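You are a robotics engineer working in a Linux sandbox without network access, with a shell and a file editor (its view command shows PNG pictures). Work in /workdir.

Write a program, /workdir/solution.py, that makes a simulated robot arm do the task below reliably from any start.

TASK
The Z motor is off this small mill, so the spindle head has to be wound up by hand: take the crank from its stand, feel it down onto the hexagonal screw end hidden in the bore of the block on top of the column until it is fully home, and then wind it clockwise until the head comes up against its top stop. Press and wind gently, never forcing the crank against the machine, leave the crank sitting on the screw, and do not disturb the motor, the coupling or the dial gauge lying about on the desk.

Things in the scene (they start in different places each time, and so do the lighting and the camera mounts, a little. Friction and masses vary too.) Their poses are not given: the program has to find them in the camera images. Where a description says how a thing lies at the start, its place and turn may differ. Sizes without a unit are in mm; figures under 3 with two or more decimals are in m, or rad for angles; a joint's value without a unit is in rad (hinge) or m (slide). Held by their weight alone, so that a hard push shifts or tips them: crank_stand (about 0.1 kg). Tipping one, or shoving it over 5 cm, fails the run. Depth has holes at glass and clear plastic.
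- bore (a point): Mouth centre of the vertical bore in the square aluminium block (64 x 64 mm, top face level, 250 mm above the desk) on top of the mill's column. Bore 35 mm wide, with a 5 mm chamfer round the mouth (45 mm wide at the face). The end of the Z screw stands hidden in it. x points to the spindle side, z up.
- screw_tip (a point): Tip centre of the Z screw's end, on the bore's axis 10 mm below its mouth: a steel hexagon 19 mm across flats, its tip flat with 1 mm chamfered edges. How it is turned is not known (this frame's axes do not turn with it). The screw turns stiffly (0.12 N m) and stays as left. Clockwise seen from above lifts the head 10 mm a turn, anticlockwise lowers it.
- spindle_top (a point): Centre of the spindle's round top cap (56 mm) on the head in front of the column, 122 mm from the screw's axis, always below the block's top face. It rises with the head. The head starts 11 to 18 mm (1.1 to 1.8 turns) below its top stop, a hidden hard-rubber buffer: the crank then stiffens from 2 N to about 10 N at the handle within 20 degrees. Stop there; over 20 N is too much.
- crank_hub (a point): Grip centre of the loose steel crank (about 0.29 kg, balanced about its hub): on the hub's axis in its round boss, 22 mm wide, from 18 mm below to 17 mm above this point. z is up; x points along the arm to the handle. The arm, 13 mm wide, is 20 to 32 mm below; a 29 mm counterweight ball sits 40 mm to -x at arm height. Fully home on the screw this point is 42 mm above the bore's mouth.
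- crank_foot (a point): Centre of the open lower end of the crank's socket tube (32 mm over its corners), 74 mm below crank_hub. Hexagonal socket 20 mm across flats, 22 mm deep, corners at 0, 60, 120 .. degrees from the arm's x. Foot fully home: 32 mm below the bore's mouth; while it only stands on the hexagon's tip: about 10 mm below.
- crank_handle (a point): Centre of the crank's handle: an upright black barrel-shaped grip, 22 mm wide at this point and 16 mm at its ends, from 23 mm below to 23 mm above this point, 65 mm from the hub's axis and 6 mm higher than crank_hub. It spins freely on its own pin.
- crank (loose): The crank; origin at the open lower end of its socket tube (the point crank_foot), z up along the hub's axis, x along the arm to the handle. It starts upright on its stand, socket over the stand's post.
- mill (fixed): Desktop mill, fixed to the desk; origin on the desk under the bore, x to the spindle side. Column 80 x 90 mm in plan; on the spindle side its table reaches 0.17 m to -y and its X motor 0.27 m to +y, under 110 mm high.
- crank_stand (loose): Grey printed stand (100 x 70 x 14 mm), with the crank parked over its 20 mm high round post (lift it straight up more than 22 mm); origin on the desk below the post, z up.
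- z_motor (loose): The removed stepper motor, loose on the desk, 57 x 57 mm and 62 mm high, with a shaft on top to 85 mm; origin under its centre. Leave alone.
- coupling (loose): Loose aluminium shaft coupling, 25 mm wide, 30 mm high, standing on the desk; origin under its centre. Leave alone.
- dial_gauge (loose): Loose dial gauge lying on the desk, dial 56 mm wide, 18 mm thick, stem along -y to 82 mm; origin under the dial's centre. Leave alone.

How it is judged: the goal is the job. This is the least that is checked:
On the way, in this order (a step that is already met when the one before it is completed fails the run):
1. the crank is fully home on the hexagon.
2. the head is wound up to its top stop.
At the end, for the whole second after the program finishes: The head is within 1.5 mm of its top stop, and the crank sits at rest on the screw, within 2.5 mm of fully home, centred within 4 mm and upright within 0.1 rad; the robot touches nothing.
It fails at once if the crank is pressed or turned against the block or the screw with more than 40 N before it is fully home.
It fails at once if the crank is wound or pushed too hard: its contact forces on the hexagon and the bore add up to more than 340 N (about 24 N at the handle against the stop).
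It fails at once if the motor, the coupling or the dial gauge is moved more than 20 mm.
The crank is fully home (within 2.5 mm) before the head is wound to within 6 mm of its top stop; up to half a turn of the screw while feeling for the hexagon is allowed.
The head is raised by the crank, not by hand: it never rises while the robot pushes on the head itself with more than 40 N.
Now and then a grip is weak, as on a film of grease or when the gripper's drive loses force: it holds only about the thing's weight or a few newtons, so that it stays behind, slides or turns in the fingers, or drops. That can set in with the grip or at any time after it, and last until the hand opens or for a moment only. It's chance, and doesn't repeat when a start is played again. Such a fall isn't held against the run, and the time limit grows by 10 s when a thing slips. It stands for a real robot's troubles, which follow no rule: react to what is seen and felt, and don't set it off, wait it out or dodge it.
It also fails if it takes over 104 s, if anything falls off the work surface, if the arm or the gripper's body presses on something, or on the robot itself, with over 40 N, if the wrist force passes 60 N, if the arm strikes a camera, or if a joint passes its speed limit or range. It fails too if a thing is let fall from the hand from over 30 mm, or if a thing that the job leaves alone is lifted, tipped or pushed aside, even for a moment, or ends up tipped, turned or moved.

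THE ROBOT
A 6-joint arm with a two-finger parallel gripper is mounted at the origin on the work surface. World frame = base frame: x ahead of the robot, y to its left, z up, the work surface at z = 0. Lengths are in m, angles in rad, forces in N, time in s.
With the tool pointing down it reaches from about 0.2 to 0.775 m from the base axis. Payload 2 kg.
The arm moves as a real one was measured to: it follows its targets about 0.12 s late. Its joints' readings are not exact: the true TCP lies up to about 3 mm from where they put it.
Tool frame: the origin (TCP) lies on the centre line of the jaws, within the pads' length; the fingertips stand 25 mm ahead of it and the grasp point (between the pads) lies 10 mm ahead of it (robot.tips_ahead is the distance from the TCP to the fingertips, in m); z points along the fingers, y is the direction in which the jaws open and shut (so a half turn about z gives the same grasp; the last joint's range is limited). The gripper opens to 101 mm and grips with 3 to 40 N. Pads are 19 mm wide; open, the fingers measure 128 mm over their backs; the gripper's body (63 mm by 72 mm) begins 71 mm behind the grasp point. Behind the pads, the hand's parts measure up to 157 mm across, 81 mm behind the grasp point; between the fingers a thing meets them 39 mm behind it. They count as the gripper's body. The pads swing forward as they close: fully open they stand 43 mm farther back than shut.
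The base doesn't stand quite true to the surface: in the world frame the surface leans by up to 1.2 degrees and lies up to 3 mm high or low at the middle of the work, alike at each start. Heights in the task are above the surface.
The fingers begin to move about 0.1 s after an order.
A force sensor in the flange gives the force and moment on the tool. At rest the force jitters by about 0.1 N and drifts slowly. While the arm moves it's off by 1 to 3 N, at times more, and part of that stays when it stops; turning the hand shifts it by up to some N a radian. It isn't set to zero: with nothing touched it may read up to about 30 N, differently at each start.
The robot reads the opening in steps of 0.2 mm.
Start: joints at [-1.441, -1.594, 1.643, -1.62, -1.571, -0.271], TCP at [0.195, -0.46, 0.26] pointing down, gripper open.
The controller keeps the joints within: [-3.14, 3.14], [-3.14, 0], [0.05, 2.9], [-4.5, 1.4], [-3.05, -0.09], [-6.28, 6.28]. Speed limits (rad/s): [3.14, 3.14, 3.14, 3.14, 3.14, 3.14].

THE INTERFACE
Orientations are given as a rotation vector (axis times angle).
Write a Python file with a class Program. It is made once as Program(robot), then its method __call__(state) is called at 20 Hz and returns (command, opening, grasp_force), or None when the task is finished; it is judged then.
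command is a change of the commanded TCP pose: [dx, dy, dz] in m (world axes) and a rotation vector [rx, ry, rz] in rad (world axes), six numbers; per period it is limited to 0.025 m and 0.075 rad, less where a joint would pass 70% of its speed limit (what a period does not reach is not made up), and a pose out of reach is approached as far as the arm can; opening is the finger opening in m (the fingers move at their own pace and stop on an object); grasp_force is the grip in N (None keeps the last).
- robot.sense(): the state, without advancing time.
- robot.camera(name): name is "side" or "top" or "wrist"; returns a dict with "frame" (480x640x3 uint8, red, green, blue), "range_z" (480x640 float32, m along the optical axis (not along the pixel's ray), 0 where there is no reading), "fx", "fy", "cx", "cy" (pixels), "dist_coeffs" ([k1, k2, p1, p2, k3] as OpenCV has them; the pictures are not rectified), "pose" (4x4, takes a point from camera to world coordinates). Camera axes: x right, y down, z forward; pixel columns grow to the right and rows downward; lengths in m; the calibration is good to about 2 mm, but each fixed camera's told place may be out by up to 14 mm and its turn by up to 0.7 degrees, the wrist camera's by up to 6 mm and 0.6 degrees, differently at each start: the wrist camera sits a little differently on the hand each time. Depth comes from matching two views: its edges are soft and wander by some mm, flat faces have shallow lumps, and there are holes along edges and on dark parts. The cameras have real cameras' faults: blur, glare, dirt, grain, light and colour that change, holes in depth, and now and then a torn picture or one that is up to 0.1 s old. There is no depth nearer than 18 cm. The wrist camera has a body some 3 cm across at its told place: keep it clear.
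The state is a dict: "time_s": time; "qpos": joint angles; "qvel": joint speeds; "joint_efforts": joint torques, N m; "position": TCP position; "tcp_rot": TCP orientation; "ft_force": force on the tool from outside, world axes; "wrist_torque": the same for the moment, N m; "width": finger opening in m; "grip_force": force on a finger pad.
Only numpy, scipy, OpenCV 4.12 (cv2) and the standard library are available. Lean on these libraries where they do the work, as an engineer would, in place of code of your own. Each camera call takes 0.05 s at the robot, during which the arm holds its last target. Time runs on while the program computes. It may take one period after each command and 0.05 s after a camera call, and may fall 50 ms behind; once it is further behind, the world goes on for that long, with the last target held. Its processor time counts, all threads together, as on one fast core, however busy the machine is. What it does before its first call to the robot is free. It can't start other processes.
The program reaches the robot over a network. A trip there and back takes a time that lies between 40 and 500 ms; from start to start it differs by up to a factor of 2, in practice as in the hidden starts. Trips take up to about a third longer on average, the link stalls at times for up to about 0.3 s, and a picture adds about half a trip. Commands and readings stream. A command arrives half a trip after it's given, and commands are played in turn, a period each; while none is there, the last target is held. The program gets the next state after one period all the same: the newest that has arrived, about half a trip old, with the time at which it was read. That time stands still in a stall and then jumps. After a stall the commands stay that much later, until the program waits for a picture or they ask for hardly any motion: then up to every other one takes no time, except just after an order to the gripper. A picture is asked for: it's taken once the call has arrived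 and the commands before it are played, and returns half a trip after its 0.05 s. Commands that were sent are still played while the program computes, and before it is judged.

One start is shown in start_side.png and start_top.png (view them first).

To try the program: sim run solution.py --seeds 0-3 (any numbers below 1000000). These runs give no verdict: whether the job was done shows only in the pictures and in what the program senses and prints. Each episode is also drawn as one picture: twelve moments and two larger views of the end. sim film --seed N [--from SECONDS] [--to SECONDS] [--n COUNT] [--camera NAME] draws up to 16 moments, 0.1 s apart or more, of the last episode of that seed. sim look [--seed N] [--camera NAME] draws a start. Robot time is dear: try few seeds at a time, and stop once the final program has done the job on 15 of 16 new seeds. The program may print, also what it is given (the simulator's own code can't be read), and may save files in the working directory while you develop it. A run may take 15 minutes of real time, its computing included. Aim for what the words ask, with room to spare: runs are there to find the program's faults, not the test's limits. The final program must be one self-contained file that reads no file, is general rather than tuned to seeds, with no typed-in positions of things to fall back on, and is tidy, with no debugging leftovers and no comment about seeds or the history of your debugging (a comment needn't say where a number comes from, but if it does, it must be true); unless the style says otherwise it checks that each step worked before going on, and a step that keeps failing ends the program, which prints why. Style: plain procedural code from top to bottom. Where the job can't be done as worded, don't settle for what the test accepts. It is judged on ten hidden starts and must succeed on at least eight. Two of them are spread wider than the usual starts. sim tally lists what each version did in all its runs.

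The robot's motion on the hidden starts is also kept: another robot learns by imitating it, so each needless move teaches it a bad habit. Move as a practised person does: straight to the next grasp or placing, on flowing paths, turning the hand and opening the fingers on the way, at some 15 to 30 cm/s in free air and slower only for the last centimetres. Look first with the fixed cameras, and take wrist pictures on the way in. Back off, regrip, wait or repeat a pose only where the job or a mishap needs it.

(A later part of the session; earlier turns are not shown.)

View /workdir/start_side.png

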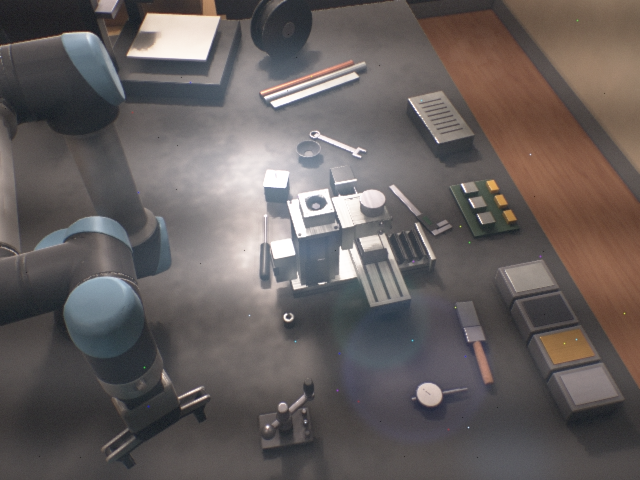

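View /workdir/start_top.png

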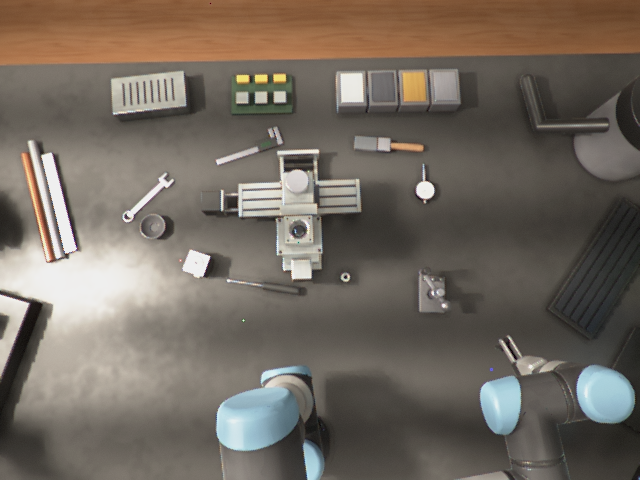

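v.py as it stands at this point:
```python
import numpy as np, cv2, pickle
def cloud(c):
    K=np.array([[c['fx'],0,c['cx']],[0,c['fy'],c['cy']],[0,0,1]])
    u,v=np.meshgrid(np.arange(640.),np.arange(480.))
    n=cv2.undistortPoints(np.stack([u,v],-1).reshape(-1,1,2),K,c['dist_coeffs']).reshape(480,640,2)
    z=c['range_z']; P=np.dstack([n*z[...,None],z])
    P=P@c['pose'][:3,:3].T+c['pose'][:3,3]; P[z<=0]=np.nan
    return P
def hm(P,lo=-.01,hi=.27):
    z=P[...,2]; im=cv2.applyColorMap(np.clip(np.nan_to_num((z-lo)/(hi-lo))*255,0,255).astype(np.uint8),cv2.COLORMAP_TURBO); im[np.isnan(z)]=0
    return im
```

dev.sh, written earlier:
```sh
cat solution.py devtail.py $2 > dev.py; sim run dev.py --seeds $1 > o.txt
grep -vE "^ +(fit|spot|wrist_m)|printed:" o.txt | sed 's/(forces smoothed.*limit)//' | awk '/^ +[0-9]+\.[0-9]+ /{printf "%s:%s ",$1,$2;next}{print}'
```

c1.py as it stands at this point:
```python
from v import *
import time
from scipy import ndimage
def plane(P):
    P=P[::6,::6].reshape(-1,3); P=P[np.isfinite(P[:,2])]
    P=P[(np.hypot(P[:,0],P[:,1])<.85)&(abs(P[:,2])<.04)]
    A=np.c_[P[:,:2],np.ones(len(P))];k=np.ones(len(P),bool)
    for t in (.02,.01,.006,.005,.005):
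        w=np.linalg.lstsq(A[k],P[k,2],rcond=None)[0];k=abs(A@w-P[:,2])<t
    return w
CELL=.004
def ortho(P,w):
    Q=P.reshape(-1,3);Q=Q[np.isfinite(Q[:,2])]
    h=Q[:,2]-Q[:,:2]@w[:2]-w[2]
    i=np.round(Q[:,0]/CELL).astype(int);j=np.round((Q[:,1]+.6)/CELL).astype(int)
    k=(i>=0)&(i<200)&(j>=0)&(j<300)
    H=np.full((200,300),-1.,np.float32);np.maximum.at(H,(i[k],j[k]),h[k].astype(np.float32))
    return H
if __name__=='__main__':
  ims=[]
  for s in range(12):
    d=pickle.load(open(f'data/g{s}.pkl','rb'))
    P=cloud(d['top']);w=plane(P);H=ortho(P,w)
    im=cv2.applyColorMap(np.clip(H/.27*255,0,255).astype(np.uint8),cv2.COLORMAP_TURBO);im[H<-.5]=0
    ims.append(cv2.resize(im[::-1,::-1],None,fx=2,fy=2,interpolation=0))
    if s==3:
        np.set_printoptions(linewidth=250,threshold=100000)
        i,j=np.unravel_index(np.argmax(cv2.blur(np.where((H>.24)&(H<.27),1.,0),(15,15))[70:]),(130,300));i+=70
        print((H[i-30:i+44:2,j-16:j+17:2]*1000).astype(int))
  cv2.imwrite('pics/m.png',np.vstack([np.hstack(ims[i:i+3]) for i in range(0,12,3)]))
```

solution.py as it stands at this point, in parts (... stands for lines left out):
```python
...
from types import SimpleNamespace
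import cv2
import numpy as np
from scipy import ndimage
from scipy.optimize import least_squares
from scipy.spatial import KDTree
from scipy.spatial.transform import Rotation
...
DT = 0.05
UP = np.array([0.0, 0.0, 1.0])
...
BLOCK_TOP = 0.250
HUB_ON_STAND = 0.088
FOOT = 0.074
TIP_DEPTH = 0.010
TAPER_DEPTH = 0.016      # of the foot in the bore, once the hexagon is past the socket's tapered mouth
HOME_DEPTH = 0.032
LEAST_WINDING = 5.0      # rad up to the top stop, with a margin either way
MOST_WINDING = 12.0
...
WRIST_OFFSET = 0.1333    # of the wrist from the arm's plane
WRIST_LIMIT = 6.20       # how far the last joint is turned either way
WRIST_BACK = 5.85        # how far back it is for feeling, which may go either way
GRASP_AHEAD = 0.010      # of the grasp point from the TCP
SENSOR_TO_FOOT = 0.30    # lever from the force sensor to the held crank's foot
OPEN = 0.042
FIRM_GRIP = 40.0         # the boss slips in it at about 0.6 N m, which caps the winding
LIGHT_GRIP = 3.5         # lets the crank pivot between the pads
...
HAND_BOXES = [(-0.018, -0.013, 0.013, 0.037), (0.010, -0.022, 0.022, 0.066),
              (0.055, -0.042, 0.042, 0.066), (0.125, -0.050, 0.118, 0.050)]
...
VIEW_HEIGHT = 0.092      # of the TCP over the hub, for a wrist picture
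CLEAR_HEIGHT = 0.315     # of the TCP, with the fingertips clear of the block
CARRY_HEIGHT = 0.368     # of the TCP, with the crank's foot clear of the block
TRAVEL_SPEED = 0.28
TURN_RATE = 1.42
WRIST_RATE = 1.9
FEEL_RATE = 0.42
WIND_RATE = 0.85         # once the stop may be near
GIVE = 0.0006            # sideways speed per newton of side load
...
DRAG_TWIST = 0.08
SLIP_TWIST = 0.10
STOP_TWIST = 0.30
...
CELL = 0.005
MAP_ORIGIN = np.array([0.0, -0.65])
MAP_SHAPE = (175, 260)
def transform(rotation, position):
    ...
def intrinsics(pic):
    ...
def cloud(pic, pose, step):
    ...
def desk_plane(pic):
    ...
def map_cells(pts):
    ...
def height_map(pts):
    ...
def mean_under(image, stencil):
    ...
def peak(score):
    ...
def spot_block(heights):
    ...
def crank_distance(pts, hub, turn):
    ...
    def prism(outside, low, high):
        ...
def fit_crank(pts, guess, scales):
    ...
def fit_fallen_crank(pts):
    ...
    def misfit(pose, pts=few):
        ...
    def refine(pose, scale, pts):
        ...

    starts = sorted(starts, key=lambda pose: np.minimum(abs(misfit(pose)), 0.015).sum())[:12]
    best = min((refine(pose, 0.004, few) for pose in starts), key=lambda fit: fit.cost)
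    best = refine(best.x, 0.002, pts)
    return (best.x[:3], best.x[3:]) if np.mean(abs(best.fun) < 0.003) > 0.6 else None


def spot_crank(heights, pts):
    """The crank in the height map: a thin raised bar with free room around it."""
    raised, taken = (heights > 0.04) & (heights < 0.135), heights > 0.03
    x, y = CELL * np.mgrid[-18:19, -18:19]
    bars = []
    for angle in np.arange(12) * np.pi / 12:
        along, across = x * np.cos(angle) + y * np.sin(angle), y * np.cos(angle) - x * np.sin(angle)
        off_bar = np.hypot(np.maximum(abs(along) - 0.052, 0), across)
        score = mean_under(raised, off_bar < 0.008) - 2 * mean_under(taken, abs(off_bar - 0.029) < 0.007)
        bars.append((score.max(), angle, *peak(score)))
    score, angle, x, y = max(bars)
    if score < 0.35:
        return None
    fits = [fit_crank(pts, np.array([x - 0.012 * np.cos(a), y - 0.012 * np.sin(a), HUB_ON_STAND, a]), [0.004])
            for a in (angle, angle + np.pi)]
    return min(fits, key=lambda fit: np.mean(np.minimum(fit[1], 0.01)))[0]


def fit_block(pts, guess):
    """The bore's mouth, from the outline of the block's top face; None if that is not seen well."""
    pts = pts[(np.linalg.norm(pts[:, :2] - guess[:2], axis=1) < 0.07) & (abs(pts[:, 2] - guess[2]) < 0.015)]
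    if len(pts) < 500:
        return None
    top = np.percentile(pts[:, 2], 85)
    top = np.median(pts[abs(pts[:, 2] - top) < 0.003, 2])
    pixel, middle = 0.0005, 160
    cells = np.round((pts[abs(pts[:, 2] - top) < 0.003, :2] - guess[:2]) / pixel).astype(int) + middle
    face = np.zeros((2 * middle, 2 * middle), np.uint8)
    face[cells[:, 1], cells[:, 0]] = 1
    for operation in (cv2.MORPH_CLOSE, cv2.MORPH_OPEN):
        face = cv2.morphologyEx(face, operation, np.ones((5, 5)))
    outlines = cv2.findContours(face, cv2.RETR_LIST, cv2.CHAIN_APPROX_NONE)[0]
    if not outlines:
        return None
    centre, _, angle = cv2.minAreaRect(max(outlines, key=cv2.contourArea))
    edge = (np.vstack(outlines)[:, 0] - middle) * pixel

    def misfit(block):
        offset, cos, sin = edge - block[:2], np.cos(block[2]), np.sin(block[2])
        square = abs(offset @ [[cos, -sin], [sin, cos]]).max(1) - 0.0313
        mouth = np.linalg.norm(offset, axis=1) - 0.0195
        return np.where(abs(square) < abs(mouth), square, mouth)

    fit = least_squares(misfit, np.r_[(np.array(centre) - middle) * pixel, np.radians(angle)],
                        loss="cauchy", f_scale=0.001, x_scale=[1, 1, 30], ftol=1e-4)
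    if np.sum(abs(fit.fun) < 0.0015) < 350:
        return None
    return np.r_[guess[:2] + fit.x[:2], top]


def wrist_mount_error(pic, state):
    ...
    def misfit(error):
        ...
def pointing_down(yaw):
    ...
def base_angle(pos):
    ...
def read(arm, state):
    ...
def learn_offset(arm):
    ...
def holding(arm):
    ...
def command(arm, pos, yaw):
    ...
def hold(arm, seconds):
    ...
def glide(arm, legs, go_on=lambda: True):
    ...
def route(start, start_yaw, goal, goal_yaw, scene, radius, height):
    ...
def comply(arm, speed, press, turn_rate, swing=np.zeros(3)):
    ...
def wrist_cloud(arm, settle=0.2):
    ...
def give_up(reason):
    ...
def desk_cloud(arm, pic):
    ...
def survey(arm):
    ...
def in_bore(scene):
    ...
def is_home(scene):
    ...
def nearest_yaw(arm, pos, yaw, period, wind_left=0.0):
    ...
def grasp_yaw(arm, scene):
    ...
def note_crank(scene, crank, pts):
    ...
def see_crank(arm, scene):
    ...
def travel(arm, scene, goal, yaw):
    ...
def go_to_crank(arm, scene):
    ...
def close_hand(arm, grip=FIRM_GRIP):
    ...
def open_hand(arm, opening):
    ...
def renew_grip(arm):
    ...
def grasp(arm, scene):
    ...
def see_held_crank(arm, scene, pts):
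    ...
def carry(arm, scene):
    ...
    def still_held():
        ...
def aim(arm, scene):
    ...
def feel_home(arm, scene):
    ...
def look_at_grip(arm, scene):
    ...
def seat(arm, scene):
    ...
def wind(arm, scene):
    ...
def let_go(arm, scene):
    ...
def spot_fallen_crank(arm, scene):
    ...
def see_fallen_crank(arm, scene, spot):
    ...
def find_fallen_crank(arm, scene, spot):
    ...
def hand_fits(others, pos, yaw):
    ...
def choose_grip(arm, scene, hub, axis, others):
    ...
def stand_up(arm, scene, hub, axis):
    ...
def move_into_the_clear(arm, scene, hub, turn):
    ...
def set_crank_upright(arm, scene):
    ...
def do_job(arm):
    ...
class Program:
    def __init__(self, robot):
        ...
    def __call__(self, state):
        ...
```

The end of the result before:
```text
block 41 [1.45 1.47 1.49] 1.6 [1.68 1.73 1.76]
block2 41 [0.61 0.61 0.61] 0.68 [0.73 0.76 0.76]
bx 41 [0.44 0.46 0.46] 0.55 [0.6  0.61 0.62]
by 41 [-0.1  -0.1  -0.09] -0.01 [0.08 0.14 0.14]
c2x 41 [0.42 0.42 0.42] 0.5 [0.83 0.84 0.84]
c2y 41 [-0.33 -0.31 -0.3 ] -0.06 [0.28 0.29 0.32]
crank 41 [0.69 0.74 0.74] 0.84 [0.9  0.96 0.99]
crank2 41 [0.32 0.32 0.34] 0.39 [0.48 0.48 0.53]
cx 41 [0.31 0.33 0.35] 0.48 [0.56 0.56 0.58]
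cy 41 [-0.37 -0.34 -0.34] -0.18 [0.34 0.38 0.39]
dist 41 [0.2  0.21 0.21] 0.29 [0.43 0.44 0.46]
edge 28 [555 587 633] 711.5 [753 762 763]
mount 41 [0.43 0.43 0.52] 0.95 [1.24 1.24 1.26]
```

```bash
cd /workdir; python3 - <<'E'
p=open('solution.py').read()
i=p.index("def spot_crank");j=p.index("def fit_block")
p=p[:i]+'''def spot_crank(heights, pts):
    """The crank in the height map: of the thin raised bars with room around them, the one that fits best."""
    raised, taken = (heights > 0.04) & (heights < 0.135), heights > 0.03
    x, y = CELL * np.mgrid[-18:19, -18:19]
    angles, scores = np.arange(12) * np.pi / 12, []
    for angle in angles:
        along, across = x * np.cos(angle) + y * np.sin(angle), y * np.cos(angle) - x * np.sin(angle)
        off_bar = np.hypot(np.maximum(abs(along) - 0.052, 0), across)
        scores.append(mean_under(raised, off_bar < 0.008) - 2 * mean_under(taken, abs(off_bar - 0.029) < 0.007))
    score = np.max(scores, 0)
    bars = np.argwhere((score == cv2.dilate(score, np.ones((25, 25)))) & (score > max(0.2, score.max() - 0.25)))
    best, best_merit = None, 0.8
    for i, j in bars:
        angle = angles[np.argmax([layer[i, j] for layer in scores])]
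        for heading in (angle, angle + np.pi):
            hub = MAP_ORIGIN + CELL * np.array([i, j]) - 0.012 * np.array([np.cos(heading), np.sin(heading)])
            crank, misfit = fit_crank(pts, np.r_[hub, HUB_ON_STAND, heading], [0.004])
            merit = score[i, j] + 2 * np.mean(np.clip(1 - misfit / 0.01, 0, 1))
            if merit > best_merit and abs(crank[2] - HUB_ON_STAND) < 0.02:
                best, best_merit = crank, merit
    return best


'''+p[j:]
open('solution.py','w').write(p)
E
python3 - <<'E'
import pickle,glob,numpy as np
from types import SimpleNamespace
src=open('/workdir/solution.py').read().replace("score.max() - 0.25","score.max() - 0.55").replace("            if merit > best_merit","            L.append((round(merit,2),round(float(score[i,j]),2),i,j))\n            if merit > best_merit")
L=[];exec(src)
o=[]
for f in glob.glob('/workdir/data/g*.pkl')+glob.glob('/workdir/data/r_*.pkl'):
    d=pickle.load(open(f,'rb'));L.clear()
    top=d['top'] if isinstance(d,dict) else d[1][0][1]
    pts=desk_cloud(SimpleNamespace(level=Rotation.identity()),top);c=spot_crank(height_map(pts),pts)
    L.sort(reverse=True);b=L[0];fl=max([l[0] for l in L[1:] if l[2:]==b[2:]]);ot=max([l[0] for l in L if l[2:]!=b[2:]]+[0]);o.append((b[0],b[1],b[0]-fl,ot,c[2]))
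o=np.array(o);print(o.min(0),np.median(o,0),o.max(0))
E
cat > weaktest.py <<'E'

_P2=Program
class Program(_P2):
    def __call__(s,st):
        c=super().__call__(st)
        if not hasattr(s,'td'): s.td=None;s.done=0
        if c is None: return c
        if s.td is None and s.last==_TAG: s.td=st['time_s']+_DELAY
        if s.td is not None and st['time_s']>s.td and s.done<2:
            if not s.done: print('WEAK');s.done=1
            if c[1]>0: s.done=2
            else: c=(c[0],c[1],3.)
        return c
E
(echo "_TAG='wind';_DELAY=3"; cat weaktest.py) > t1.py; (echo "_TAG='seat/feel_home';_DELAY=1"; cat weaktest.py) > t2.py
cat > t3.py <<'E'
WRIST_BACK=3.0
_gy=grasp_yaw
def grasp_yaw(arm,scene):
    y=_gy(arm,scene)
    return y if in_bore(scene) else y-np.pi
E
for t in "40 t1.py" "41,42 t2.py" "43,44 t3.py"; do sh dev.sh $t | grep -v drawn; done
```

```text
[2.04       0.28       0.17       0.         0.07932779] [2.35       0.84       0.29       1.92       0.08449088] [2.51       0.99       1.76       2.44       0.08698843]
seed 40: ran (29.02 s, 0.62 s of it while the program computed)
  peaks : {'wrist_N': 10.69, 'joint_speed': 0.45}
0.00:go_to_crank/travel 3.68:see_crank 3.88:grasp 5.09:grasp/close_hand 5.59:carry 8.64:aim 10.35:seat/feel_home 16.00:seat/look_at_grip       HUB over mouth 41.5 off 0.8 cap -15.0
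16.05:wind     WEAK
    The crank does not follow the hand: gripping again.
19.57:wind/renew_grip/open_hand 19.87:wind/renew_grip 19.97:wind/renew_grip/close_hand 20.42:wind 25.97:let_go/open_hand 26.32:let_go 27.17:see_crank       HUB over mouth 41.7 off 0.4 cap -2.3
    The head is at its top stop after 1.44 turns.
27.37:     SUM ae94a seat push 9.4 side 2.1 | wind twist med 0.18 max 0.58 side 2.4 push 13.2 q6 3.16
1 run
seed 41: ran (7.12 s, 0.62 s of it while the program computed)
  peaks : {'wrist_N': 0.79, 'joint_speed': 0.36}
0.00:go_to_crank/travel 4.96:see_crank     Stopped: the wrist camera does not show the crank on its stand.
5.47:     SUM 2bc4d
seed 42: ran (28.78 s, 0.53 s of it while the program computed)
  peaks : {'wrist_N': 7.22, 'joint_speed': 0.45}
0.00:go_to_crank/travel 4.26:see_crank 4.46:grasp 5.69:grasp/close_hand 6.19:carry 8.99:aim 10.67:seat/feel_home     WEAK
15.77:seat/look_at_grip       HUB over mouth 41.6 off 0.6 cap -14.4
15.82:wind     The crank does not follow the hand: gripping again.
17.07:wind/renew_grip/open_hand 17.42:wind/renew_grip 17.51:wind/renew_grip/close_hand 17.97:wind 25.72:let_go/open_hand 26.07:let_go 26.92:see_crank       HUB over mouth 41.4 off 2.8 cap -3.3
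    The head is at its top stop after 1.43 turns.
27.12:     SUM 7c9da seat push 7.5 side 0.8 | wind twist med 0.15 max 0.58 side 7.3 push 15.3 q6 3.13
2 run
seed 43: ran (28.01 s, 0.47 s of it while the program computed)
  peaks : {'wrist_N': 13.0, 'joint_speed': 0.6}
0.00:go_to_crank/travel 4.22:see_crank 4.42:grasp 5.61:grasp/close_hand 6.11:carry 8.86:aim 10.54:seat/feel_home 17.49:seat/look_at_grip       HUB over mouth 41.1 off 0.7 cap -13.7
17.52:wind 24.95:let_go/open_hand 25.30:let_go 26.15:see_crank       HUB over mouth 41.4 off 2.5 cap None
    The head is at its top stop after 1.21 turns.
26.35:     SUM 0b601 seat push 9.0 side 2.2 | wind twist med 0.17 max 0.59 side 5.3 push 11.2 q6 5.12
seed 44: ran (27.73 s, 0.29 s of it while the program computed)
  peaks : {'wrist_N': 9.88, 'joint_speed': 0.45}
0.00:go_to_crank/travel 4.50:see_crank 4.70:grasp 5.91:grasp/close_hand 6.42:carry 9.51:aim 11.24:seat/feel_home 17.13:seat/look_at_grip       HUB over mouth 41.5 off 0.9 cap -13.6
17.19:wind 24.71:let_go/open_hand 25.06:let_go 25.91:see_crank       HUB over mouth 41.9 off 3.4 cap None
    The head is at its top stop after 1.26 turns.
26.11:     SUM 3c40b seat push 9.0 side 3.1 | wind twist med 0.17 max 0.56 side 4.6 push 12.6 q6 5.06
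2 run
```

```bash
cd /workdir; python3 - <<'E'
import pickle,glob,numpy as np
from types import SimpleNamespace
from v import hm,cloud as cl
src=open('/workdir/solution.py').read().replace("score.max() - 0.25","score.max() - 0.55").replace("            if merit > best_merit","            L.append((round(merit,2),round(float(score[i,j]),2),len(misfit),crank.round(3).tolist()))\n            if merit > best_merit")
L=[];exec(src)
log,pics=pickle.load(open('data/r_2bc4d.pkl','rb'))
pts=desk_cloud(SimpleNamespace(level=Rotation.identity()),pics[0][1]);c=spot_crank(height_map(pts),pts)
for l in sorted(L,reverse=True): print(l)
print(pics[-1][2]['position'])
for n,c,st in pics[-1:]:
    P=cloud(c,c['pose'],2)
    for t in range(6):
        r=fit_crank(P,np.r_[st['position'][:2],.088,t],[.006,.0015]);print(r[0],len(r[1]),np.mean(r[1]<.002))
cv2.imwrite('pics/m.png',np.vstack([np.hstack([p[1]['frame'][...,::-1],hm(cl(p[1]),0,.15)]) for p in (pics[0],pics[-1])]))
E
```

View /workdir/pics/m.png

```text
(np.float64(2.01), 0.31, 83, [0.387, 0.713, 0.087, 2.908])
(np.float64(1.97), 0.31, 75, [0.381, 0.726, 0.081, 2.939])
(np.float64(1.92), 0.31, 142, [0.386, 0.715, 0.08, 2.755])
(np.float64(1.86), 0.31, 107, [0.334, 0.715, 0.089, 3.743])
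(np.float64(1.86), 0.31, 103, [0.34, 0.743, 0.089, 2.321])
(np.float64(1.84), 0.31, 111, [0.373, 0.722, 0.077, -0.464])
(np.float64(1.84), 0.31, 105, [0.341, 0.716, 0.09, 3.686])
(np.float64(1.79), 0.31, 128, [0.356, 0.717, 0.08, 2.503])
(np.float64(1.72), 0.31, 158, [0.325, 0.722, 0.094, 3.405])
(np.float64(1.64), 0.31, 155, [0.343, 0.72, 0.091, 3.464])
(np.float64(1.63), 0.31, 158, [0.341, 0.72, 0.091, 3.533])
(np.float64(1.53), 0.31, 64, [0.387, 0.74, 0.082, 0.068])
(np.float64(1.52), 0.31, 471, [0.932, -0.171, 0.078, 4.55])
(np.float64(1.52), 0.31, 457, [0.933, -0.17, 0.078, 4.52])
(np.float64(1.51), 0.31, 389, [0.939, 0.38, 0.088, 1.916])
(np.float64(1.5), 0.31, 493, [0.932, -0.173, 0.078, 4.569])
(np.float64(1.5), 0.31, 409, [0.939, 0.383, 0.088, 1.916])
(np.float64(1.47), 0.31, 430, [0.938, 0.386, 0.088, 1.901])
(np.float64(1.46), 0.31, 508, [0.935, -0.17, 0.079, 4.498])
(np.float64(1.46), 0.31, 445, [0.94, 0.383, 0.088, 1.923])
(np.float64(1.44), 0.31, 537, [0.935, -0.171, 0.079, 4.525])
(np.float64(1.43), 0.31, 554, [0.934, -0.174, 0.079, 4.54])
(np.float64(1.43), 0.31, 457, [0.937, 0.389, 0.088, 1.881])
(np.float64(1.41), 0.31, 491, [0.931, 0.414, 0.086, 4.955])
(np.float64(1.41), 0.31, 475, [0.939, 0.386, 0.088, 1.912])
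(np.float64(1.39), 0.31, 509, [0.931, 0.415, 0.086, 4.935])
(np.float64(1.38), 0.31, 504, [0.938, 0.39, 0.088, 1.895])
(np.float64(1.38), 0.28, 565, [0.928, -0.269, 0.08, 4.654])
(np.float64(1.38), 0.28, 558, [0.928, -0.267, 0.08, 4.639])
(np.float64(1.37), 0.31, 529, [0.93, -0.188, 0.078, 1.518])
(np.float64(1.37), 0.31, 516, [0.931, 0.418, 0.086, 4.883])
(np.float64(1.37), 0.31, 513, [0.931, 0.417, 0.086, 4.902])
(np.float64(1.37), 0.28, 553, [0.928, -0.265, 0.08, 4.626])
(np.float64(1.36), 0.31, 557, [0.933, 0.414, 0.087, 4.971])
(np.float64(1.36), 0.31, 552, [0.933, -0.412, 0.077, 1.763])
(np.float64(1.36), 0.31, 521, [0.938, 0.393, 0.088, 1.864])
(np.float64(1.35), 0.35, 99, [0.626, -0.128, 0.09, 1.812])
(np.float64(1.35), 0.31, 580, [0.933, -0.412, 0.077, 1.729])
(np.float64(1.35), 0.31, 528, [0.932, -0.412, 0.079, 1.786])
(np.float64(1.35), 0.31, 515, [0.93, -0.411, 0.085, 1.698])
(np.float64(1.35), 0.31, 495, [0.929, -0.411, 0.085, 1.728])
(np.float64(1.35), 0.31, 474, [0.929, -0.413, 0.085, 1.742])
(np.float64(1.35), 0.28, 580, [0.928, -0.272, 0.08, 4.661])
(np.float64(1.34), 0.31, 549, [0.929, -0.197, 0.079, 1.531])
(np.float64(1.34), 0.31, 348, [0.93, 0.468, 0.084, 4.45])
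(np.float64(1.33), 0.31, 573, [0.933, 0.415, 0.087, 4.955])
(np.float64(1.32), 0.28, 543, [0.928, -0.258, 0.08, 4.63])
(np.float64(1.32), 0.28, 301, [0.928, -0.318, 0.08, 1.633])
(np.float64(1.31), 0.28, 305, [0.928, -0.319, 0.079, 1.63])
(np.float64(1.31), 0.28, 302, [0.928, -0.274, 0.08, 4.672])
(np.float64(1.3), 0.31, 580, [0.933, 0.417, 0.086, 4.919])
(np.float64(1.3), 0.28, 302, [0.929, -0.315, 0.079, 1.599])
(np.float64(1.29), 0.58, 411, [0.52, 0.182, 0.09, 0.88])
(np.float64(1.29), 0.31, 599, [0.932, -0.191, 0.079, 1.514])
(np.float64(1.29), 0.28, 304, [0.928, -0.323, 0.079, 1.666])
(np.float64(1.28), 0.31, 594, [0.933, 0.42, 0.086, 4.874])
(np.float64(1.28), 0.31, 575, [0.928, -0.4, 0.084, 4.741])
(np.float64(1.28), 0.31, 557, [0.929, -0.206, 0.086, 1.539])
(np.float64(1.28), 0.28, 301, [0.928, -0.312, 0.079, 1.597])
(np.float64(1.27), 0.31, 391, [0.932, 0.466, 0.086, 4.441])
(np.float64(1.27), 0.28, 599, [0.927, -0.277, 0.08, 4.668])
(np.float64(1.27), 0.28, 569, [0.928, -0.28, 0.08, 1.556])
(np.float64(1.27), 0.28, 548, [0.929, -0.25, 0.081, 4.63])
(np.float64(1.27), 0.28, 531, [0.929, -0.247, 0.081, 4.621])
(np.float64(1.26), 0.31, 595, [0.929, -0.397, 0.084, 4.72])
(np.float64(1.26), 0.31, 303, [0.928, -0.391, 0.085, 4.714])
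(np.float64(1.26), 0.28, 576, [0.928, -0.284, 0.08, 1.552])
(np.float64(1.26), 0.28, 557, [0.928, -0.274, 0.08, 1.557])
(np.float64(1.26), 0.28, 313, [0.93, -0.265, 0.079, 4.618])
(np.float64(1.26), 0.28, 307, [0.929, -0.326, 0.079, 1.681])
(np.float64(1.25), 0.58, 362, [0.527, 0.187, 0.093, 3.798])
(np.float64(1.25), 0.28, 317, [0.93, -0.267, 0.08, 4.662])
(np.float64(1.25), 0.28, 305, [0.928, -0.312, 0.079, 4.741])
(np.float64(1.24), 0.28, 598, [0.927, -0.291, 0.081, 1.557])
(np.float64(1.24), 0.28, 597, [0.927, -0.296, 0.079, 4.703])
(np.float64(1.24), 0.28, 325, [0.929, -0.269, 0.08, 4.664])
(np.float64(1.24), 0.28, 303, [0.928, -0.307, 0.079, 4.727])
(np.float64(1.24), 0.28, 302, [0.927, -0.29, 0.081, 4.668])
(np.float64(1.24), 0.28, 301, [0.928, -0.306, 0.079, 4.716])
(np.float64(1.23), 0.31, 317, [0.93, -0.206, 0.087, 1.543])
(np.float64(1.23), 0.31, 306, [0.93, -0.203, 0.088, 1.53])
(np.float64(1.23), 0.28, 529, [0.929, -0.242, 0.081, 4.62])
(np.float64(1.23), 0.28, 306, [0.928, -0.357, 0.079, 1.541])
(np.float64(1.23), 0.28, 303, [0.927, -0.293, 0.081, 1.566])
(np.float64(1.23), 0.28, 302, [0.928, -0.309, 0.079, 1.553])
(np.float64(1.23), 0.28, 302, [0.927, -0.288, 0.082, 4.656])
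(np.float64(1.22), 0.34, 466, [0.395, -0.285, 0.084, 1.664])
(np.float64(1.22), 0.34, 465, [0.395, -0.282, 0.084, 4.74])
(np.float64(1.22), 0.31, 461, [0.931, 0.463, 0.085, 1.468])
(np.float64(1.22), 0.28, 341, [0.931, -0.318, 0.079, 1.612])
(np.float64(1.22), 0.28, 310, [0.93, -0.256, 0.08, 4.64])
(np.float64(1.22), 0.28, 305, [0.929, -0.339, 0.079, 1.643])
(np.float64(1.22), 0.28, 302, [0.927, -0.299, 0.08, 1.579])
(np.float64(1.21), 0.28, 344, [0.931, -0.322, 0.079, 1.672])
(np.float64(1.21), 0.28, 343, [0.931, -0.313, 0.079, 1.577])
(np.float64(1.21), 0.28, 342, [0.931, -0.315, 0.08, 1.615])
(np.float64(1.21), 0.28, 341, [0.931, -0.32, 0.079, 1.645])
(np.float64(1.21), 0.28, 331, [0.93, -0.272, 0.08, 4.68])
(np.float64(1.2), 0.35, 532, [0.569, 0.103, 0.103, 4.834])
(np.float64(1.2), 0.28, 336, [0.929, -0.274, 0.08, 4.683])
(np.float64(1.19), 0.31, 332, [0.93, -0.393, 0.084, 4.744])
(np.float64(1.19), 0.31, 325, [0.931, -0.396, 0.085, 4.796])
(np.float64(1.19), 0.28, 304, [0.93, -0.251, 0.081, 4.631])
(np.float64(1.18), 0.35, 100, [0.624, -0.162, 0.075, -11.936])
(np.float64(1.18), 0.31, 342, [0.929, -0.388, 0.084, 4.729])
(np.float64(1.18), 0.28, 345, [0.929, -0.311, 0.079, 1.551])
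(np.float64(1.18), 0.28, 344, [0.93, -0.325, 0.08, 1.682])
(np.float64(1.18), 0.28, 341, [0.93, -0.312, 0.079, 4.716])
(np.float64(1.18), 0.28, 340, [0.929, -0.277, 0.08, 4.691])
(np.float64(1.18), 0.28, 306, [0.927, -0.318, 0.086, 4.711])
(np.float64(1.18), 0.28, 305, [0.929, -0.344, 0.088, 1.646])
(np.float64(1.18), 0.28, 301, [0.93, -0.245, 0.082, 4.622])
(np.float64(1.17), 0.28, 323, [0.929, -0.28, 0.079, 1.555])
(np.float64(1.17), 0.28, 318, [0.929, -0.276, 0.079, 1.564])
(np.float64(1.17), 0.28, 309, [0.928, -0.345, 0.086, 1.647])
(np.float64(1.16), 0.28, 345, [0.93, -0.316, 0.08, 4.72])
(np.float64(1.16), 0.28, 328, [0.929, -0.29, 0.08, 1.536])
(np.float64(1.15), 0.31, 511, [0.932, 0.462, 0.085, 1.48])
(np.float64(1.15), 0.28, 341, [0.93, -0.307, 0.079, 4.723])
(np.float64(1.15), 0.28, 340, [0.929, -0.294, 0.082, 1.575])
(np.float64(1.15), 0.28, 336, [0.929, -0.29, 0.081, 1.561])
(np.float64(1.14), 0.28, 345, [0.93, -0.357, 0.079, 1.548])
(np.float64(1.14), 0.28, 345, [0.929, -0.291, 0.082, 4.689])
(np.float64(1.14), 0.28, 344, [0.93, -0.294, 0.081, 4.721])
(np.float64(1.14), 0.28, 302, [0.931, -0.241, 0.082, 4.637])
(np.float64(1.13), 0.28, 346, [0.931, -0.342, 0.079, 1.635])
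(np.float64(1.13), 0.28, 343, [0.93, -0.304, 0.079, 4.708])
(np.float64(1.12), 0.28, 345, [0.93, -0.337, 0.08, 1.657])
(np.float64(1.12), 0.28, 344, [0.93, -0.302, 0.08, 1.571])
(np.float64(1.11), 0.28, 343, [0.93, -0.285, 0.089, 4.661])
(np.float64(1.08), 0.28, 343, [0.93, -0.346, 0.085, 1.641])
(np.float64(1.06), 0.35, 368, [0.565, 0.065, 0.105, 1.527])
(np.float64(0.97), 0.35, 439, [0.526, -0.242, 0.096, 3.848])
(np.float64(0.94), 0.35, 437, [0.521, -0.246, 0.096, 0.676])
(np.float64(0.31), 0.31, 1, [0.242, 0.645, 0.088, 3.142])
(np.float64(0.31), 0.31, 1, [0.242, 0.64, 0.088, 3.142])
(np.float64(0.31), 0.31, 1, [0.218, 0.645, 0.088, 0.0])
(np.float64(0.31), 0.31, 1, [0.218, 0.64, 0.088, 0.0])
(np.float64(0.21), 0.21, 1, [0.022, -0.65, 0.088, 3.142])
(np.float64(0.21), 0.21, 1, [0.017, -0.645, 0.088, 3.142])
(np.float64(0.21), 0.21, 1, [0.017, -0.65, 0.088, 3.142])
(np.float64(0.21), 0.21, 1, [0.012, -0.645, 0.088, 3.142])
(np.float64(0.21), 0.21, 1, [0.012, -0.65, 0.088, 3.142])
(np.float64(0.21), 0.21, 1, [-0.002, -0.65, 0.088, 0.0])
(np.float64(0.21), 0.21, 1, [-0.007, -0.645, 0.088, 0.0])
(np.float64(0.21), 0.21, 1, [-0.007, -0.65, 0.088, 0.0])
(np.float64(0.21), 0.21, 1, [-0.012, -0.645, 0.088, 0.0])
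(np.float64(0.21), 0.21, 1, [-0.012, -0.65, 0.088, 0.0])
[0.51917137 0.18172484 0.18030186]
[0.54749492 0.15247595 0.10670256 1.44365412] 535 0.14579439252336449
[0.52339512 0.17318221 0.09494493 0.72529494] 535 0.6485981308411215
[0.52301568 0.14812464 0.10673718 2.30847122] 535 0.1308411214953271
[0.52506446 0.17333094 0.11054843 3.877908  ] 535 0.2672897196261682
[0.52506629 0.17332678 0.11029255 3.8770194 ] 535 0.27102803738317754
[0.52368119 0.16595989 0.09462306 5.26370545] 535 0.24485981308411214
```

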